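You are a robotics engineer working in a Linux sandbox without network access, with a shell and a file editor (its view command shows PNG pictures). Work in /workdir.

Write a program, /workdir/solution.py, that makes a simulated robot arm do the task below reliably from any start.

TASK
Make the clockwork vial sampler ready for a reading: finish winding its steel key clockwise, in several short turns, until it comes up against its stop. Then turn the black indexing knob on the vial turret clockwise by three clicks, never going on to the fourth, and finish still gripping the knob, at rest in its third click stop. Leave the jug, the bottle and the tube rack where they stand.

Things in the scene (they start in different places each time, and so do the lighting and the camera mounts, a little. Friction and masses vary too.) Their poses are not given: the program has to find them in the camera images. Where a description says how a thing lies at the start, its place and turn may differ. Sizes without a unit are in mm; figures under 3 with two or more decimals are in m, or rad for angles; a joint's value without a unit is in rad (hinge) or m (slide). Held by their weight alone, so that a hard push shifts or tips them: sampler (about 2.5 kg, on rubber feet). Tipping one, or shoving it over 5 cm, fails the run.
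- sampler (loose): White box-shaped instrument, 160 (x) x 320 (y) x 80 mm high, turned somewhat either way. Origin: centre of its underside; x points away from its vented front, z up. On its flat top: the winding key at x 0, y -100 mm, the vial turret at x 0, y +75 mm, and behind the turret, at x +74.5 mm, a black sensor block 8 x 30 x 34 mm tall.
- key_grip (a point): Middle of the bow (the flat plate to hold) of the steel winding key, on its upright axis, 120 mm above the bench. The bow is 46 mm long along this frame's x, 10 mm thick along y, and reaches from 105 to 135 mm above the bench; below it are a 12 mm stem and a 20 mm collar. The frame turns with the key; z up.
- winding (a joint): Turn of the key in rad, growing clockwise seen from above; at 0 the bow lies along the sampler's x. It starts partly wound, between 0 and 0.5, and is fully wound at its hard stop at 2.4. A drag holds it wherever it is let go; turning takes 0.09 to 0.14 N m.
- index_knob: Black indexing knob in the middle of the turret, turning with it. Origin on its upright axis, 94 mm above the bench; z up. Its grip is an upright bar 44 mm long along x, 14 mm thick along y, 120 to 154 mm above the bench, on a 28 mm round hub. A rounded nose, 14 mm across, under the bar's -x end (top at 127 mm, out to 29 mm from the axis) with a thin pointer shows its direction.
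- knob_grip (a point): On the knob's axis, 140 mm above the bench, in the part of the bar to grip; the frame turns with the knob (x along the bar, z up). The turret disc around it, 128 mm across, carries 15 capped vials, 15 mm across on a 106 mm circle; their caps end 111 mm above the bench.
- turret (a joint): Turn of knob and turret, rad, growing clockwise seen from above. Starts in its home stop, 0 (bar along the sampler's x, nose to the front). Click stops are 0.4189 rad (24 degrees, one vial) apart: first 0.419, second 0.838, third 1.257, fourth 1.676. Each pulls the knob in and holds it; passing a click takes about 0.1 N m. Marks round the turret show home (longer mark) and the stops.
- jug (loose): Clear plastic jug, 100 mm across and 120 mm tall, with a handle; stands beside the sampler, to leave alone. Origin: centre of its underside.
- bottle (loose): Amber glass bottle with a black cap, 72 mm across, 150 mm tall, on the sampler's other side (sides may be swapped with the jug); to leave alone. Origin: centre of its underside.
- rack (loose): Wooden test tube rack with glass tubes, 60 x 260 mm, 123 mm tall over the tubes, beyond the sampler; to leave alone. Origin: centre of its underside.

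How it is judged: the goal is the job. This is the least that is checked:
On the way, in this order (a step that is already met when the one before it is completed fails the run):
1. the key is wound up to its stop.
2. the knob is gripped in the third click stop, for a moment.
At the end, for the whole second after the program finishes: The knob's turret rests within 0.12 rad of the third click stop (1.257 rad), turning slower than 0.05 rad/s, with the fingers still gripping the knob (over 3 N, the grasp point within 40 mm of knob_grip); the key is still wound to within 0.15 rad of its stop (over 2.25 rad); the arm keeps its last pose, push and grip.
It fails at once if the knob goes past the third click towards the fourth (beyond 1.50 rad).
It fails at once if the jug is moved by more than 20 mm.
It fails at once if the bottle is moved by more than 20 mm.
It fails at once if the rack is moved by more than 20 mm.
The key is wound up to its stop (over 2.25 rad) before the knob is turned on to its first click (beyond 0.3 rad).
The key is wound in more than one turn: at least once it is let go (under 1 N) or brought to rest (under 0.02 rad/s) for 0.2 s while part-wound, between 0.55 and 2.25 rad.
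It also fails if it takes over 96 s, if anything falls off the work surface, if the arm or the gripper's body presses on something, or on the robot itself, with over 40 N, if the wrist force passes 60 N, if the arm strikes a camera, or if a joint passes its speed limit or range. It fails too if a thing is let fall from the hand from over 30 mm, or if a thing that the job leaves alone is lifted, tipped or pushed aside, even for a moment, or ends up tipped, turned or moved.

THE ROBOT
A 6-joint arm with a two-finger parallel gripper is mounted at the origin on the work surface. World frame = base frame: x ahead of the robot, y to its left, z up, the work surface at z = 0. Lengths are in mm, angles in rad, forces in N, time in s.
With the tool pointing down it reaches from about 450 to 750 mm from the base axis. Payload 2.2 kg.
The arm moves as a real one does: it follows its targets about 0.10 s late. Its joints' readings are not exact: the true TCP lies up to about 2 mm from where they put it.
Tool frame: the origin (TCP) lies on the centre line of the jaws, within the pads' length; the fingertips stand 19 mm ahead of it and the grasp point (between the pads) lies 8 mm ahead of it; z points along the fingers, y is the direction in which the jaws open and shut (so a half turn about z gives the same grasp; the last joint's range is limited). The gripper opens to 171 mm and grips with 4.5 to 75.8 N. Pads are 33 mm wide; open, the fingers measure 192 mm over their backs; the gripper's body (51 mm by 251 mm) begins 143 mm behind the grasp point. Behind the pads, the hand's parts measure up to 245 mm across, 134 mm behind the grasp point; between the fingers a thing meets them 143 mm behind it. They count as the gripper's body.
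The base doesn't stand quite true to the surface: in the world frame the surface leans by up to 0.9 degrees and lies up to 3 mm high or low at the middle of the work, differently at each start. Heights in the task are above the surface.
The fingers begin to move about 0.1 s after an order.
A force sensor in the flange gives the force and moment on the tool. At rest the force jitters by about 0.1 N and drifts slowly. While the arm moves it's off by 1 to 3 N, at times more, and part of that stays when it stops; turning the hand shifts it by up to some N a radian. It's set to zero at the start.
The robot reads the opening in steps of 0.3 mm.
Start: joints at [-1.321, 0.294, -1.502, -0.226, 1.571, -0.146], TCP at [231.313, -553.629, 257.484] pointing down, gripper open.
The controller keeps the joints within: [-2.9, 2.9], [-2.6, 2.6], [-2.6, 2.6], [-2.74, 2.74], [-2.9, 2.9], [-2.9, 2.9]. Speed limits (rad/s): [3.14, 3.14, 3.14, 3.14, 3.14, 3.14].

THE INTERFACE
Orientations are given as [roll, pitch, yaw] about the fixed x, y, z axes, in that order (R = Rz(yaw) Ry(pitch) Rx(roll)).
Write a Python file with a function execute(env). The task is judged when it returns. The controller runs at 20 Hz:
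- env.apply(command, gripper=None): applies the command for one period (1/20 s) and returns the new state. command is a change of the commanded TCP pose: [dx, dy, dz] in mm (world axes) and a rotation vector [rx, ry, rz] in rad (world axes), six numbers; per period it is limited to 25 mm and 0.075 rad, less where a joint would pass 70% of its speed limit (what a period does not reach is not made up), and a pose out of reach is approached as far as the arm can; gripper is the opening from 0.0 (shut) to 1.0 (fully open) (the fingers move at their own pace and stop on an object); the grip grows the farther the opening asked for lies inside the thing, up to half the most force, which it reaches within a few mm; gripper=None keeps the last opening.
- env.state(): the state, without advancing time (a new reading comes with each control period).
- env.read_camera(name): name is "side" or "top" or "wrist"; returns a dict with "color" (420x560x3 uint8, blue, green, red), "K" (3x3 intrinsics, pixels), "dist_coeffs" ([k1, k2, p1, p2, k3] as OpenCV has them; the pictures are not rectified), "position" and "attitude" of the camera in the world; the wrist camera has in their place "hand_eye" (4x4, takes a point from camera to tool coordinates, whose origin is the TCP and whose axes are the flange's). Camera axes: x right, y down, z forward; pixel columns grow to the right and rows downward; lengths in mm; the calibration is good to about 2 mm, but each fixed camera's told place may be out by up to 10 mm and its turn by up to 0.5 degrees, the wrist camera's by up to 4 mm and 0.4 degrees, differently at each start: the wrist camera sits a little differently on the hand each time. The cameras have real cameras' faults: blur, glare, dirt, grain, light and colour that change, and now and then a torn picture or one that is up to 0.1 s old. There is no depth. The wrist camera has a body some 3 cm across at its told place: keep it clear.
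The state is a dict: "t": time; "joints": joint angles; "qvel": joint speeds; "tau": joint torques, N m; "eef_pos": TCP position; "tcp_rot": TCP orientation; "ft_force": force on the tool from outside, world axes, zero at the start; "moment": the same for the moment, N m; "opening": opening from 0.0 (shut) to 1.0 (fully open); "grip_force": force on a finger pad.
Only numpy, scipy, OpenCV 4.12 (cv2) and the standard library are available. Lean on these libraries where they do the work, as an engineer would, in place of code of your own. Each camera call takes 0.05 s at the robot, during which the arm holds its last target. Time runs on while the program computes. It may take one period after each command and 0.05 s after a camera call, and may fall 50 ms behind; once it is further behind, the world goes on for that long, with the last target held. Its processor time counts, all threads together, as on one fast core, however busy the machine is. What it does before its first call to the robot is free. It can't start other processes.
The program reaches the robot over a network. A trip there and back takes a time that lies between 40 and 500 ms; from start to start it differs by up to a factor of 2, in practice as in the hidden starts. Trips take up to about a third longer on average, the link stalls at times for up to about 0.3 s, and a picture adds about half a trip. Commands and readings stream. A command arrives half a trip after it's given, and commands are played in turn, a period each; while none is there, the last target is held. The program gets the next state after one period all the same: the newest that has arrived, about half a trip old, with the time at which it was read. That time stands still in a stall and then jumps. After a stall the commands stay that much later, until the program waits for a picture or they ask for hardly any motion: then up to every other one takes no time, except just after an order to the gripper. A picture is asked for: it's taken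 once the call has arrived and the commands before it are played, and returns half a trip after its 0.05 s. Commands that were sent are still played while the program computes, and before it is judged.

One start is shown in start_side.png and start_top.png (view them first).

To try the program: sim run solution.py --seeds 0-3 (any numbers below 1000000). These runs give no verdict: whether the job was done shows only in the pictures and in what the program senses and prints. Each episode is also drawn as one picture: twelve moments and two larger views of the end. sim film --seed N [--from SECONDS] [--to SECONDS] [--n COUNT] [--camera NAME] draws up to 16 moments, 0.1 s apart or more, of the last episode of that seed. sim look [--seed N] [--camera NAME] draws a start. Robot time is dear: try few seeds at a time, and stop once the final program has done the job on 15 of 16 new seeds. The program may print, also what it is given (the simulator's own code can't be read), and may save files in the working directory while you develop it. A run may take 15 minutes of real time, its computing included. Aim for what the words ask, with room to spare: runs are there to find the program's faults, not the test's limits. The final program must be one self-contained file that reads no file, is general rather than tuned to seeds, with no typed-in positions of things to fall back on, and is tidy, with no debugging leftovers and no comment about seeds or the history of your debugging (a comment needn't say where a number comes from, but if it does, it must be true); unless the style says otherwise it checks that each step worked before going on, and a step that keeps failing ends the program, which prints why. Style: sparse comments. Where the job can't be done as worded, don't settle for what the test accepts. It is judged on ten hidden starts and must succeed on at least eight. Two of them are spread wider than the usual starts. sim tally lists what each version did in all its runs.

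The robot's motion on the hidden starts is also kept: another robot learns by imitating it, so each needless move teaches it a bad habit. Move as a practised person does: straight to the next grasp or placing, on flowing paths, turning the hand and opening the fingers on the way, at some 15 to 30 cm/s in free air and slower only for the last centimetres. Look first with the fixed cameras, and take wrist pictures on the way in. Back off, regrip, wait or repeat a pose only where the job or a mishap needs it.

View /workdir/start_side.png

View /workdir/start_top.png

```bash
cd /workdir; ls -la; sim --help; sim run --help; sim look --help; sim film --help; nproc; python3 -V
```

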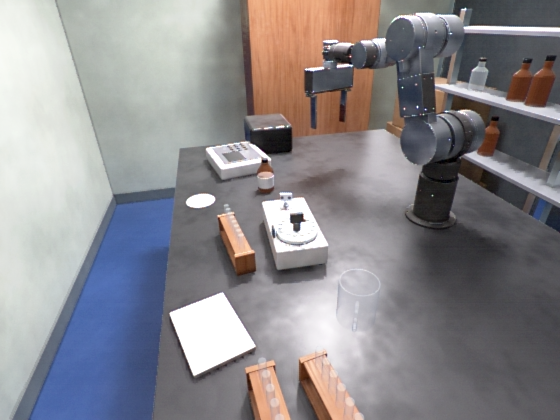

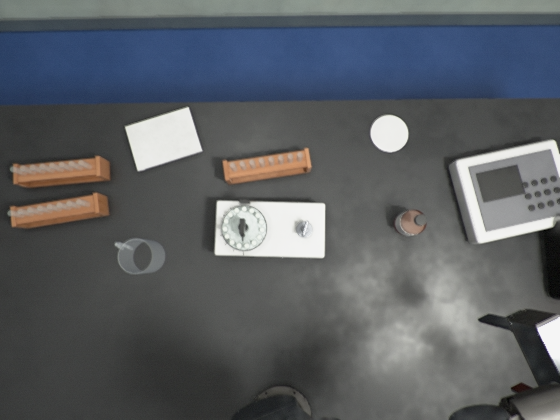

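```text
total 560
drwxr-xr-x  3 agent agent   4096 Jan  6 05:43 .
drwxr-xr-x 23 root  root    4096 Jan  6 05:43 ..
drwxr-xr-x  2 agent agent   4096 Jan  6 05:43 pics
-rw-r--r--  1 agent agent 284654 Jan  1  1970 start_side.png
-rw-r--r--  1 agent agent 272007 Jan  1  1970 start_top.png
usage: sim [-h] {run,look,film,tally} ...

positional arguments:
  {run,look,film,tally}

options:
  -h, --help            show this help message and exit
usage: sim run [-h] [--seeds SEEDS] [--film] program

positional arguments:
  program

options:
  -h, --help     show this help message and exit
  --seeds SEEDS
  --film
usage: sim look [-h] [--seed SEED] [--camera CAMERA]

options:
  -h, --help       show this help message and exit
  --seed SEED
  --camera CAMERA
usage: sim film [-h] [--seed SEED] [--from START] [--to STOP] [--n N]
                [--camera CAMERA]

options:
  -h, --help       show this help message and exit
  --seed SEED
  --from START
  --to STOP
  --n N
  --camera CAMERA
4
Python 3.13.15
```

```bash
cd /workdir; mkdir -p data; cat > probe.py <<'E'
import numpy as np, cv2, pickle, time, os
def execute(env):
    s=env.state(); print(s)
    d={'s':s}
    for n in ('top','side','wrist'):
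        c=env.read_camera(n); d[n]=c
        print(n,{k:(np.round(v,3).tolist()) for k,v in c.items() if k!='color'}, env.state()['t'])
    k=len([f for f in os.listdir('data') if f.startswith('p')])
    pickle.dump(d,open(f'data/p{k}_{os.getpid()}.pkl','wb'))
E
time sim run probe.py --seeds 0-1; ls data pics; sim look --seed 2 --camera top; sim tally
```

```text
seed 0: ran (2.53 s)
  peaks (forces smoothed over 0.04 s; joint_speed as a share of its limit): {'wrist_N': 0.1, 'joint_speed': 0.0}
  printed:
    {'t': 0.0, 'joints': array([-1.32135354,  0.29432493, -1.51243018, -0.22027055,  1.57092505,
           -0.14636257]), 'qvel': array([-1.14212527e-03, -1.08655704e-03, -2.83029903e-03, -1.63127599e-03,
           -4.53034259e-03, -9.18274324e-06]), 'tau': array([-1.86167234e-01, -4.60293758e+01,  2.79700102e+01, -6.30626582e+00,
           -4.20924193e-02,  6.87185223e-03]), 'eef_pos': array([ 229.99403467, -548.42869473,  251.19065633]), 'tcp_rot': array([-3.13917715,  0.01550171, -1.17497326]), 'ft_force': array([0., 0., 0.]), 'moment': array([-3.39194408e-05, -4.77257368e-04,  2.88697945e-04]), 'grip_force': 0.0, 'opening': 1.0003266830008166}
    top {'K': [[404.268, 0.0, 282.697], [0.0, 404.39, 211.361], [0.0, 0.0, 1.0]], 'dist_coeffs': [0.006, -0.044, -0.0, -0.0, 0.03], 'position': [465.781, -14.439, 1241.359], 'attitude': [-3.01, 0.007, -1.581]} 0.2833
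    side {'K': [[342.492, 0.0, 279.115], [0.0, 342.099, 208.651], [0.0, 0.0, 1.0]], 'dist_coeffs': [-0.055, 0.062, 0.0, 0.001, -0.021], 'position': [811.879, 959.876, 682.951], 'attitude': [-2.102, -0.023, 2.955]} 0.6917
    wrist {'K': [[235.865, 0.0, 284.365], [0.0, 252.35, 216.255], [0.0, 0.0, 1.0]], 'dist_coeffs': [0.0, 0.0, 0.0, 0.0, 0.0], 'hand_eye': [[0.001, -0.981, -0.193, 68.546], [1.0, 0.001, 0.0, 2.591], [0.0, -0.193, 0.981, -219.316], [0.0, 0.0, 0.0, 1.0]]} 1.1167
seed 1: ran (2.95 s)
  peaks (forces smoothed over 0.04 s; joint_speed as a share of its limit): {'wrist_N': 0.32, 'joint_speed': 0.0}
  printed:
    {'t': 0.0, 'joints': array([-1.32147458,  0.3021402 , -1.51235747, -0.22023274,  1.57081029,
           -0.14628493]), 'qvel': array([-0.00393079,  0.00561181, -0.00813846,  0.00482264,  0.00165442,
            0.00251391]), 'tau': array([ 5.76001349e-01, -4.34159803e+01,  2.76542504e+01, -6.34814180e+00,
            2.27932971e-02,  1.58345387e-02]), 'eef_pos': array([ 229.76268817, -547.94750681,  246.62336466]), 'tcp_rot': array([-3.13815736,  0.02321586, -1.17514993]), 'ft_force': array([0., 0., 0.]), 'moment': array([0.00553168, 0.00368758, 0.0020844 ]), 'grip_force': 0.0, 'opening': 1.0003266830008166}
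    top {'K': [[404.268, 0.0, 282.697], [0.0, 404.39, 211.361], [0.0, 0.0, 1.0]], 'dist_coeffs': [0.006, -0.044, -0.0, -0.0, 0.03], 'position': [458.631, 9.042, 1258.436], 'attitude': [-3.013, 0.005, -1.591]} 0.3917
    side {'K': [[342.492, 0.0, 279.115], [0.0, 342.099, 208.651], [0.0, 0.0, 1.0]], 'dist_coeffs': [-0.055, 0.062, 0.0, 0.001, -0.021], 'position': [819.898, 980.022, 683.681], 'attitude': [-2.097, 0.006, 2.927]} 0.95
    wrist {'K': [[235.865, 0.0, 284.365], [0.0, 252.35, 216.255], [0.0, 0.0, 1.0]], 'dist_coeffs': [0.0, 0.0, 0.0, 0.0, 0.0], 'hand_eye': [[0.001, -0.981, -0.193, 68.546], [1.0, 0.001, 0.0, 2.59], [0.0, -0.193, 0.981, -219.311], [0.0, 0.0, 0.0, 1.0]]} 1.4917
2 run
data:
p0_859.pkl
p1_860.pkl

pics:
picture: /workdir/pics/look_1.png
version 1, probe.py: 2 runs, on seeds 0-1; peak wrist force 0 N, highest fall 0 mm, largest shift of a thing to be left alone 0 mm
The program as it stands hasn't run.

real	0m3.590s
user	0m0.014s
sys	0m0.009s
```

```bash
cd /workdir; sim run probe.py --seeds 2-13 | grep -E "seed|top|side|wrist " | cut -c1-330 | sed 's/.K.*position/position/'; cat > v.py <<'E'
import pickle,glob,cv2,numpy as np
fs=sorted(glob.glob('data/p*.pkl'),key=lambda f:int(f.split('_')[1][:-4]))
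print(fs)
D=[pickle.load(open(f,'rb')) for f in fs]
cv2.imwrite('pics/tops.png',np.vstack([np.hstack([d['top']['color'] for d in D[i:i+3]]) for i in range(0,12,3)]))
cv2.imwrite('pics/w.png',np.hstack([D[0]['wrist']['color'],D[1]['wrist']['color']]))
E
python3 v.py
```

View /workdir/pics/tops.png

View /workdir/pics/w.png

```text
seed 2: ran (2.52 s)
    top {position': [454.602, 9.875, 1265.557], 'attitude': [-3.001, -0.015, -1.557]} 0.2833
    side {position': [806.883, 978.417, 719.807], 'attitude': [-2.126, -0.001, 2.968]} 0.6917
    wrist {'K': [[235.865, 0.0, 284.365], [0.0, 252.35, 216.255], [0.0, 0.0, 1.0]], 'dist_coeffs': [0.0, 0.0, 0.0, 0.0, 0.0], 'hand_eye': [[0.001, -0.981, -0.193, 68.553], [1.0, 0.001, 0.0, 2.587], [0.0, -0.193, 0.981, -219.305], [0.0, 0.0, 0.0, 1.0]]} 1.1
seed 3: ran (2.38 s)
    top {position': [451.685, 1.042, 1261.971], 'attitude': [-3.021, 0.009, -1.547]} 0.2583
    side {position': [781.081, 990.311, 679.515], 'attitude': [-2.072, 0.008, 2.955]} 0.6083
    wrist {'K': [[235.865, 0.0, 284.365], [0.0, 252.35, 216.255], [0.0, 0.0, 1.0]], 'dist_coeffs': [0.0, 0.0, 0.0, 0.0, 0.0], 'hand_eye': [[0.001, -0.981, -0.193, 68.549], [1.0, 0.001, 0.0, 2.59], [0.0, -0.193, 0.981, -219.313], [0.0, 0.0, 0.0, 1.0]]} 0.9833
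seed 4: ran (2.88 s)
    top {position': [455.994, -2.34, 1262.662], 'attitude': [-3.007, 0.012, -1.562]} 0.375
    side {position': [833.021, 952.796, 700.381], 'attitude': [-2.103, -0.017, 2.909]} 0.9
    wrist {'K': [[235.865, 0.0, 284.365], [0.0, 252.35, 216.255], [0.0, 0.0, 1.0]], 'dist_coeffs': [0.0, 0.0, 0.0, 0.0, 0.0], 'hand_eye': [[0.001, -0.981, -0.193, 68.544], [1.0, 0.001, 0.0, 2.591], [0.0, -0.193, 0.981, -219.311], [0.0, 0.0, 0.0, 1.0]]} 1.425
seed 5: ran (2.72 s)
    top {position': [455.381, 2.476, 1246.386], 'attitude': [-3.014, -0.004, -1.59]} 0.3167
    side {position': [792.406, 966.726, 706.443], 'attitude': [-2.103, 0.02, 2.94]} 0.8083
    wrist {'K': [[235.865, 0.0, 284.365], [0.0, 252.35, 216.255], [0.0, 0.0, 1.0]], 'dist_coeffs': [0.0, 0.0, 0.0, 0.0, 0.0], 'hand_eye': [[0.001, -0.981, -0.193, 68.553], [1.0, 0.001, 0.0, 2.587], [0.0, -0.193, 0.981, -219.308], [0.0, 0.0, 0.0, 1.0]]} 1.2667
seed 6: ran (2.66 s)
    top {position': [493.844, -9.727, 1256.037], 'attitude': [-3.035, -0.002, -1.557]} 0.3167
    side {position': [817.6, 968.059, 691.437], 'attitude': [-2.081, -0.029, 2.935]} 0.7667
    wrist {'K': [[235.865, 0.0, 284.365], [0.0, 252.35, 216.255], [0.0, 0.0, 1.0]], 'dist_coeffs': [0.0, 0.0, 0.0, 0.0, 0.0], 'hand_eye': [[0.001, -0.981, -0.193, 68.547], [1.0, 0.001, 0.0, 2.59], [0.0, -0.193, 0.981, -219.312], [0.0, 0.0, 0.0, 1.0]]} 1.2167
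seed 7: ran (2.75 s)
    top {position': [430.07, -18.659, 1241.718], 'attitude': [-2.986, 0.024, -1.539]} 0.3333
    side {position': [787.352, 954.954, 709.534], 'attitude': [-2.138, 0.029, 2.928]} 0.8167
    wrist {'K': [[235.865, 0.0, 284.365], [0.0, 252.35, 216.255], [0.0, 0.0, 1.0]], 'dist_coeffs': [0.0, 0.0, 0.0, 0.0, 0.0], 'hand_eye': [[0.001, -0.981, -0.193, 68.544], [1.0, 0.001, 0.0, 2.591], [0.0, -0.193, 0.981, -219.308], [0.0, 0.0, 0.0, 1.0]]} 1.3083
seed 8: ran (2.77 s)
    top {position': [483.505, 14.825, 1256.26], 'attitude': [-3.031, -0.029, -1.549]} 0.35
    side {position': [828.915, 965.874, 711.127], 'attitude': [-2.1, -0.007, 2.923]} 0.8417
    wrist {'K': [[235.865, 0.0, 284.365], [0.0, 252.35, 216.255], [0.0, 0.0, 1.0]], 'dist_coeffs': [0.0, 0.0, 0.0, 0.0, 0.0], 'hand_eye': [[0.001, -0.981, -0.193, 68.554], [1.0, 0.001, 0.0, 2.587], [0.0, -0.193, 0.981, -219.305], [0.0, 0.0, 0.0, 1.0]]} 1.325
seed 9: ran (2.45 s)
    top {position': [470.725, 15.009, 1263.938], 'attitude': [-3.009, -0.007, -1.599]} 0.2667
    side {position': [831.026, 987.053, 685.413], 'attitude': [-2.103, -0.037, 2.96]} 0.6417
    wrist {'K': [[235.865, 0.0, 284.365], [0.0, 252.35, 216.255], [0.0, 0.0, 1.0]], 'dist_coeffs': [0.0, 0.0, 0.0, 0.0, 0.0], 'hand_eye': [[0.001, -0.981, -0.193, 68.548], [1.0, 0.001, 0.0, 2.589], [0.0, -0.193, 0.981, -219.305], [0.0, 0.0, 0.0, 1.0]]} 1.0417
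seed 10: ran (2.57 s)
    top {position': [495.136, -12.621, 1270.384], 'attitude': [-3.06, 0.0, -1.547]} 0.275
    side {position': [835.76, 983.76, 718.777], 'attitude': [-2.111, -0.042, 2.951]} 0.6417
    wrist {'K': [[235.865, 0.0, 284.365], [0.0, 252.35, 216.255], [0.0, 0.0, 1.0]], 'dist_coeffs': [0.0, 0.0, 0.0, 0.0, 0.0], 'hand_eye': [[0.001, -0.981, -0.193, 68.546], [1.0, 0.001, 0.0, 2.59], [0.0, -0.193, 0.981, -219.313], [0.0, 0.0, 0.0, 1.0]]} 1.1583
seed 11: ran (2.29 s)
    top {position': [442.479, 4.712, 1265.223], 'attitude': [-3.004, 0.009, -1.576]} 0.2417
    side {position': [815.705, 966.602, 713.045], 'attitude': [-2.127, 0.009, 2.912]} 0.5667
    wrist {'K': [[235.865, 0.0, 284.365], [0.0, 252.35, 216.255], [0.0, 0.0, 1.0]], 'dist_coeffs': [0.0, 0.0, 0.0, 0.0, 0.0], 'hand_eye': [[0.001, -0.981, -0.193, 68.55], [1.0, 0.001, 0.0, 2.588], [0.0, -0.193, 0.981, -219.302], [0.0, 0.0, 0.0, 1.0]]} 0.9
seed 12: ran (2.37 s)
    top {position': [450.241, 22.799, 1249.868], 'attitude': [-3.003, -0.02, -1.569]} 0.2417
    side {position': [786.352, 991.804, 703.888], 'attitude': [-2.117, 0.027, 2.96]} 0.6083
    wrist {'K': [[235.865, 0.0, 284.365], [0.0, 252.35, 216.255], [0.0, 0.0, 1.0]], 'dist_coeffs': [0.0, 0.0, 0.0, 0.0, 0.0], 'hand_eye': [[0.001, -0.981, -0.193, 68.551], [1.0, 0.001, 0.0, 2.589], [0.0, -0.193, 0.981, -219.313], [0.0, 0.0, 0.0, 1.0]]} 0.9667
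seed 13: ran (2.39 s)
    top {position': [490.361, 0.056, 1267.783], 'attitude': [-3.036, 0.008, -1.582]} 0.2667
    side {position': [804.399, 969.169, 709.025], 'attitude': [-2.101, -0.024, 2.958]} 0.625
    wrist {'K': [[235.865, 0.0, 284.365], [0.0, 252.35, 216.255], [0.0, 0.0, 1.0]], 'dist_coeffs': [0.0, 0.0, 0.0, 0.0, 0.0], 'hand_eye': [[0.001, -0.981, -0.193, 68.55], [1.0, 0.001, 0.0, 2.588], [0.0, -0.193, 0.981, -219.302], [0.0, 0.0, 0.0, 1.0]]} 0.9833
['data/p0_859.pkl', 'data/p1_860.pkl', 'data/p2_1262.pkl', 'data/p3_1263.pkl', 'data/p5_1264.pkl', 'data/p4_1265.pkl', 'data/p6_1863.pkl', 'data/p7_1893.pkl', 'data/p8_1896.pkl', 'data/p9_1899.pkl', 'data/p10_2464.pkl', 'data/p11_2521.pkl', 'data/p12_2524.pkl', 'data/p13_2527.pkl']
```

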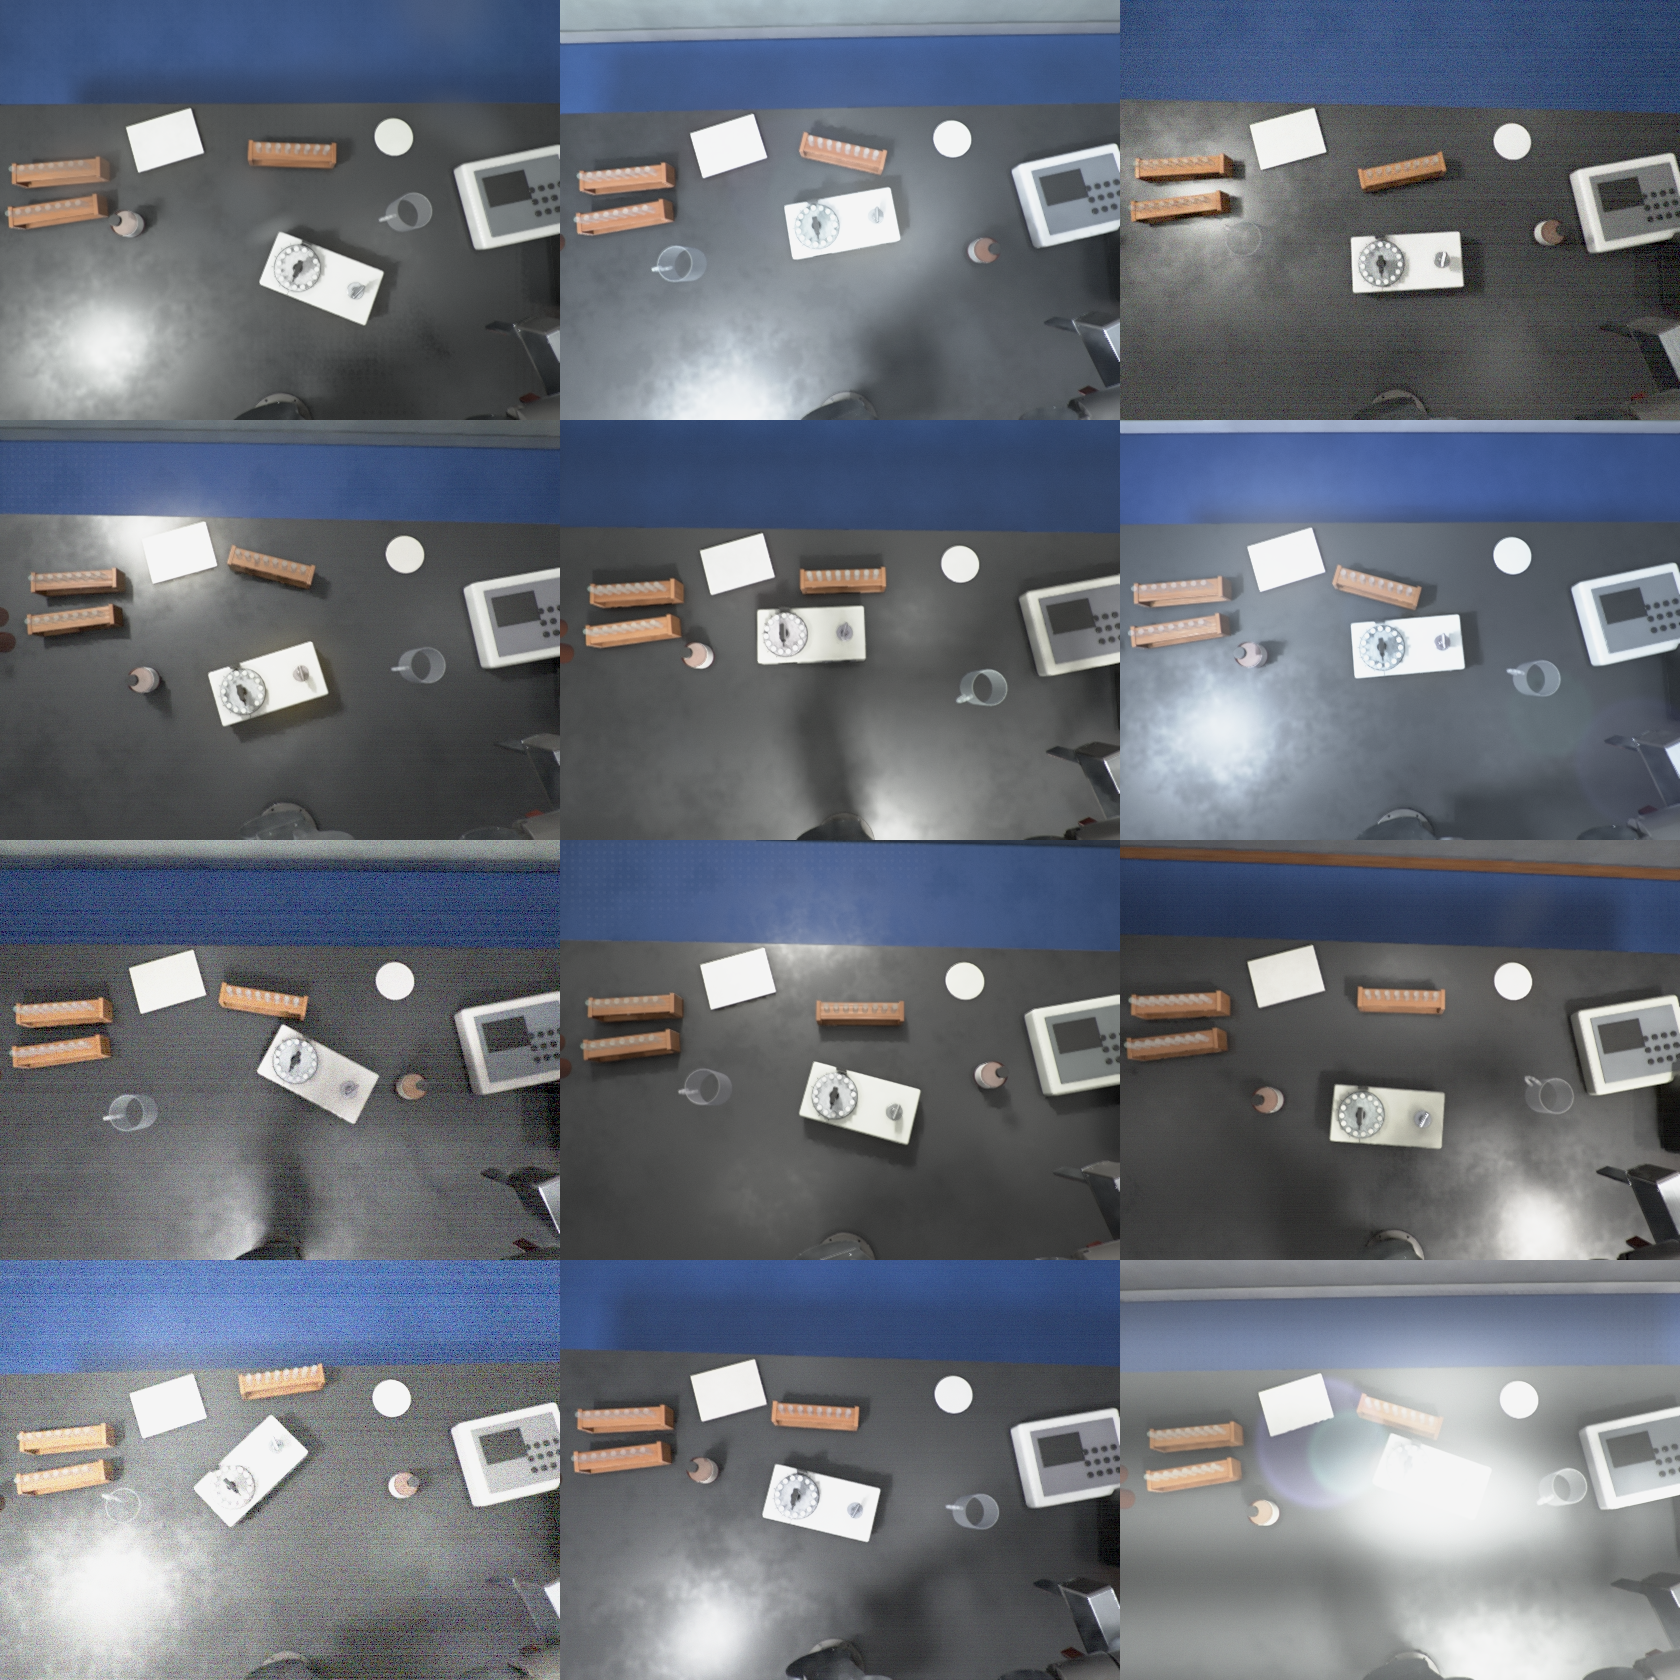

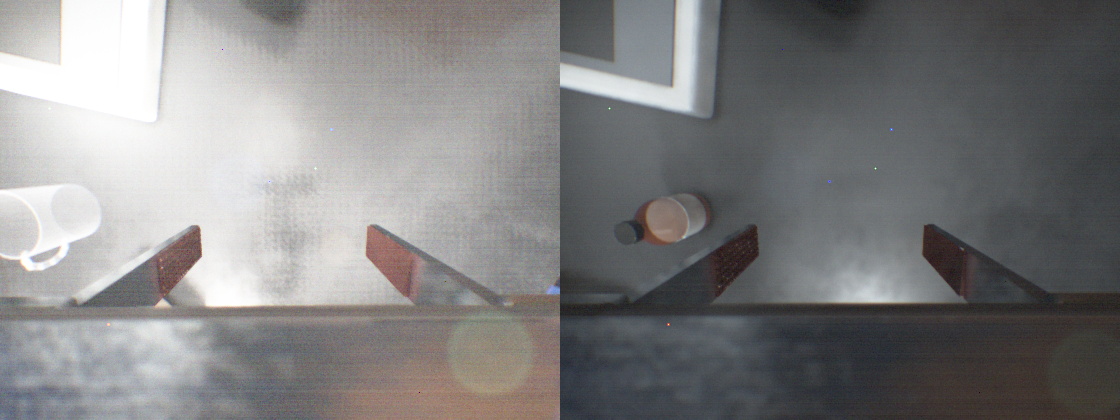

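```bash
cd /workdir; cat >> v.py <<'E'
cv2.imwrite('pics/sides.png',np.vstack([np.hstack([cv2.resize(d['side']['color'][130:330,170:410],None,fx=2,fy=2,interpolation=cv2.INTER_CUBIC) for d in D[i:i+4]]) for i in range(0,12,4)]))
cv2.imwrite('pics/tops2.png',np.vstack([np.hstack([cv2.resize(d['top']['color'][150:330,180:400],None,fx=2.2,fy=2.2,interpolation=cv2.INTER_CUBIC) for d in D[i:i+4]]) for i in (0,4,8,10)]))
E
python3 v.py
```

View /workdir/pics/sides.png

View /workdir/pics/tops2.png

```text
['data/p0_859.pkl', 'data/p1_860.pkl', 'data/p2_1262.pkl', 'data/p3_1263.pkl', 'data/p5_1264.pkl', 'data/p4_1265.pkl', 'data/p6_1863.pkl', 'data/p7_1893.pkl', 'data/p8_1896.pkl', 'data/p9_1899.pkl', 'data/p10_2464.pkl', 'data/p11_2521.pkl', 'data/p12_2524.pkl', 'data/p13_2527.pkl']
```

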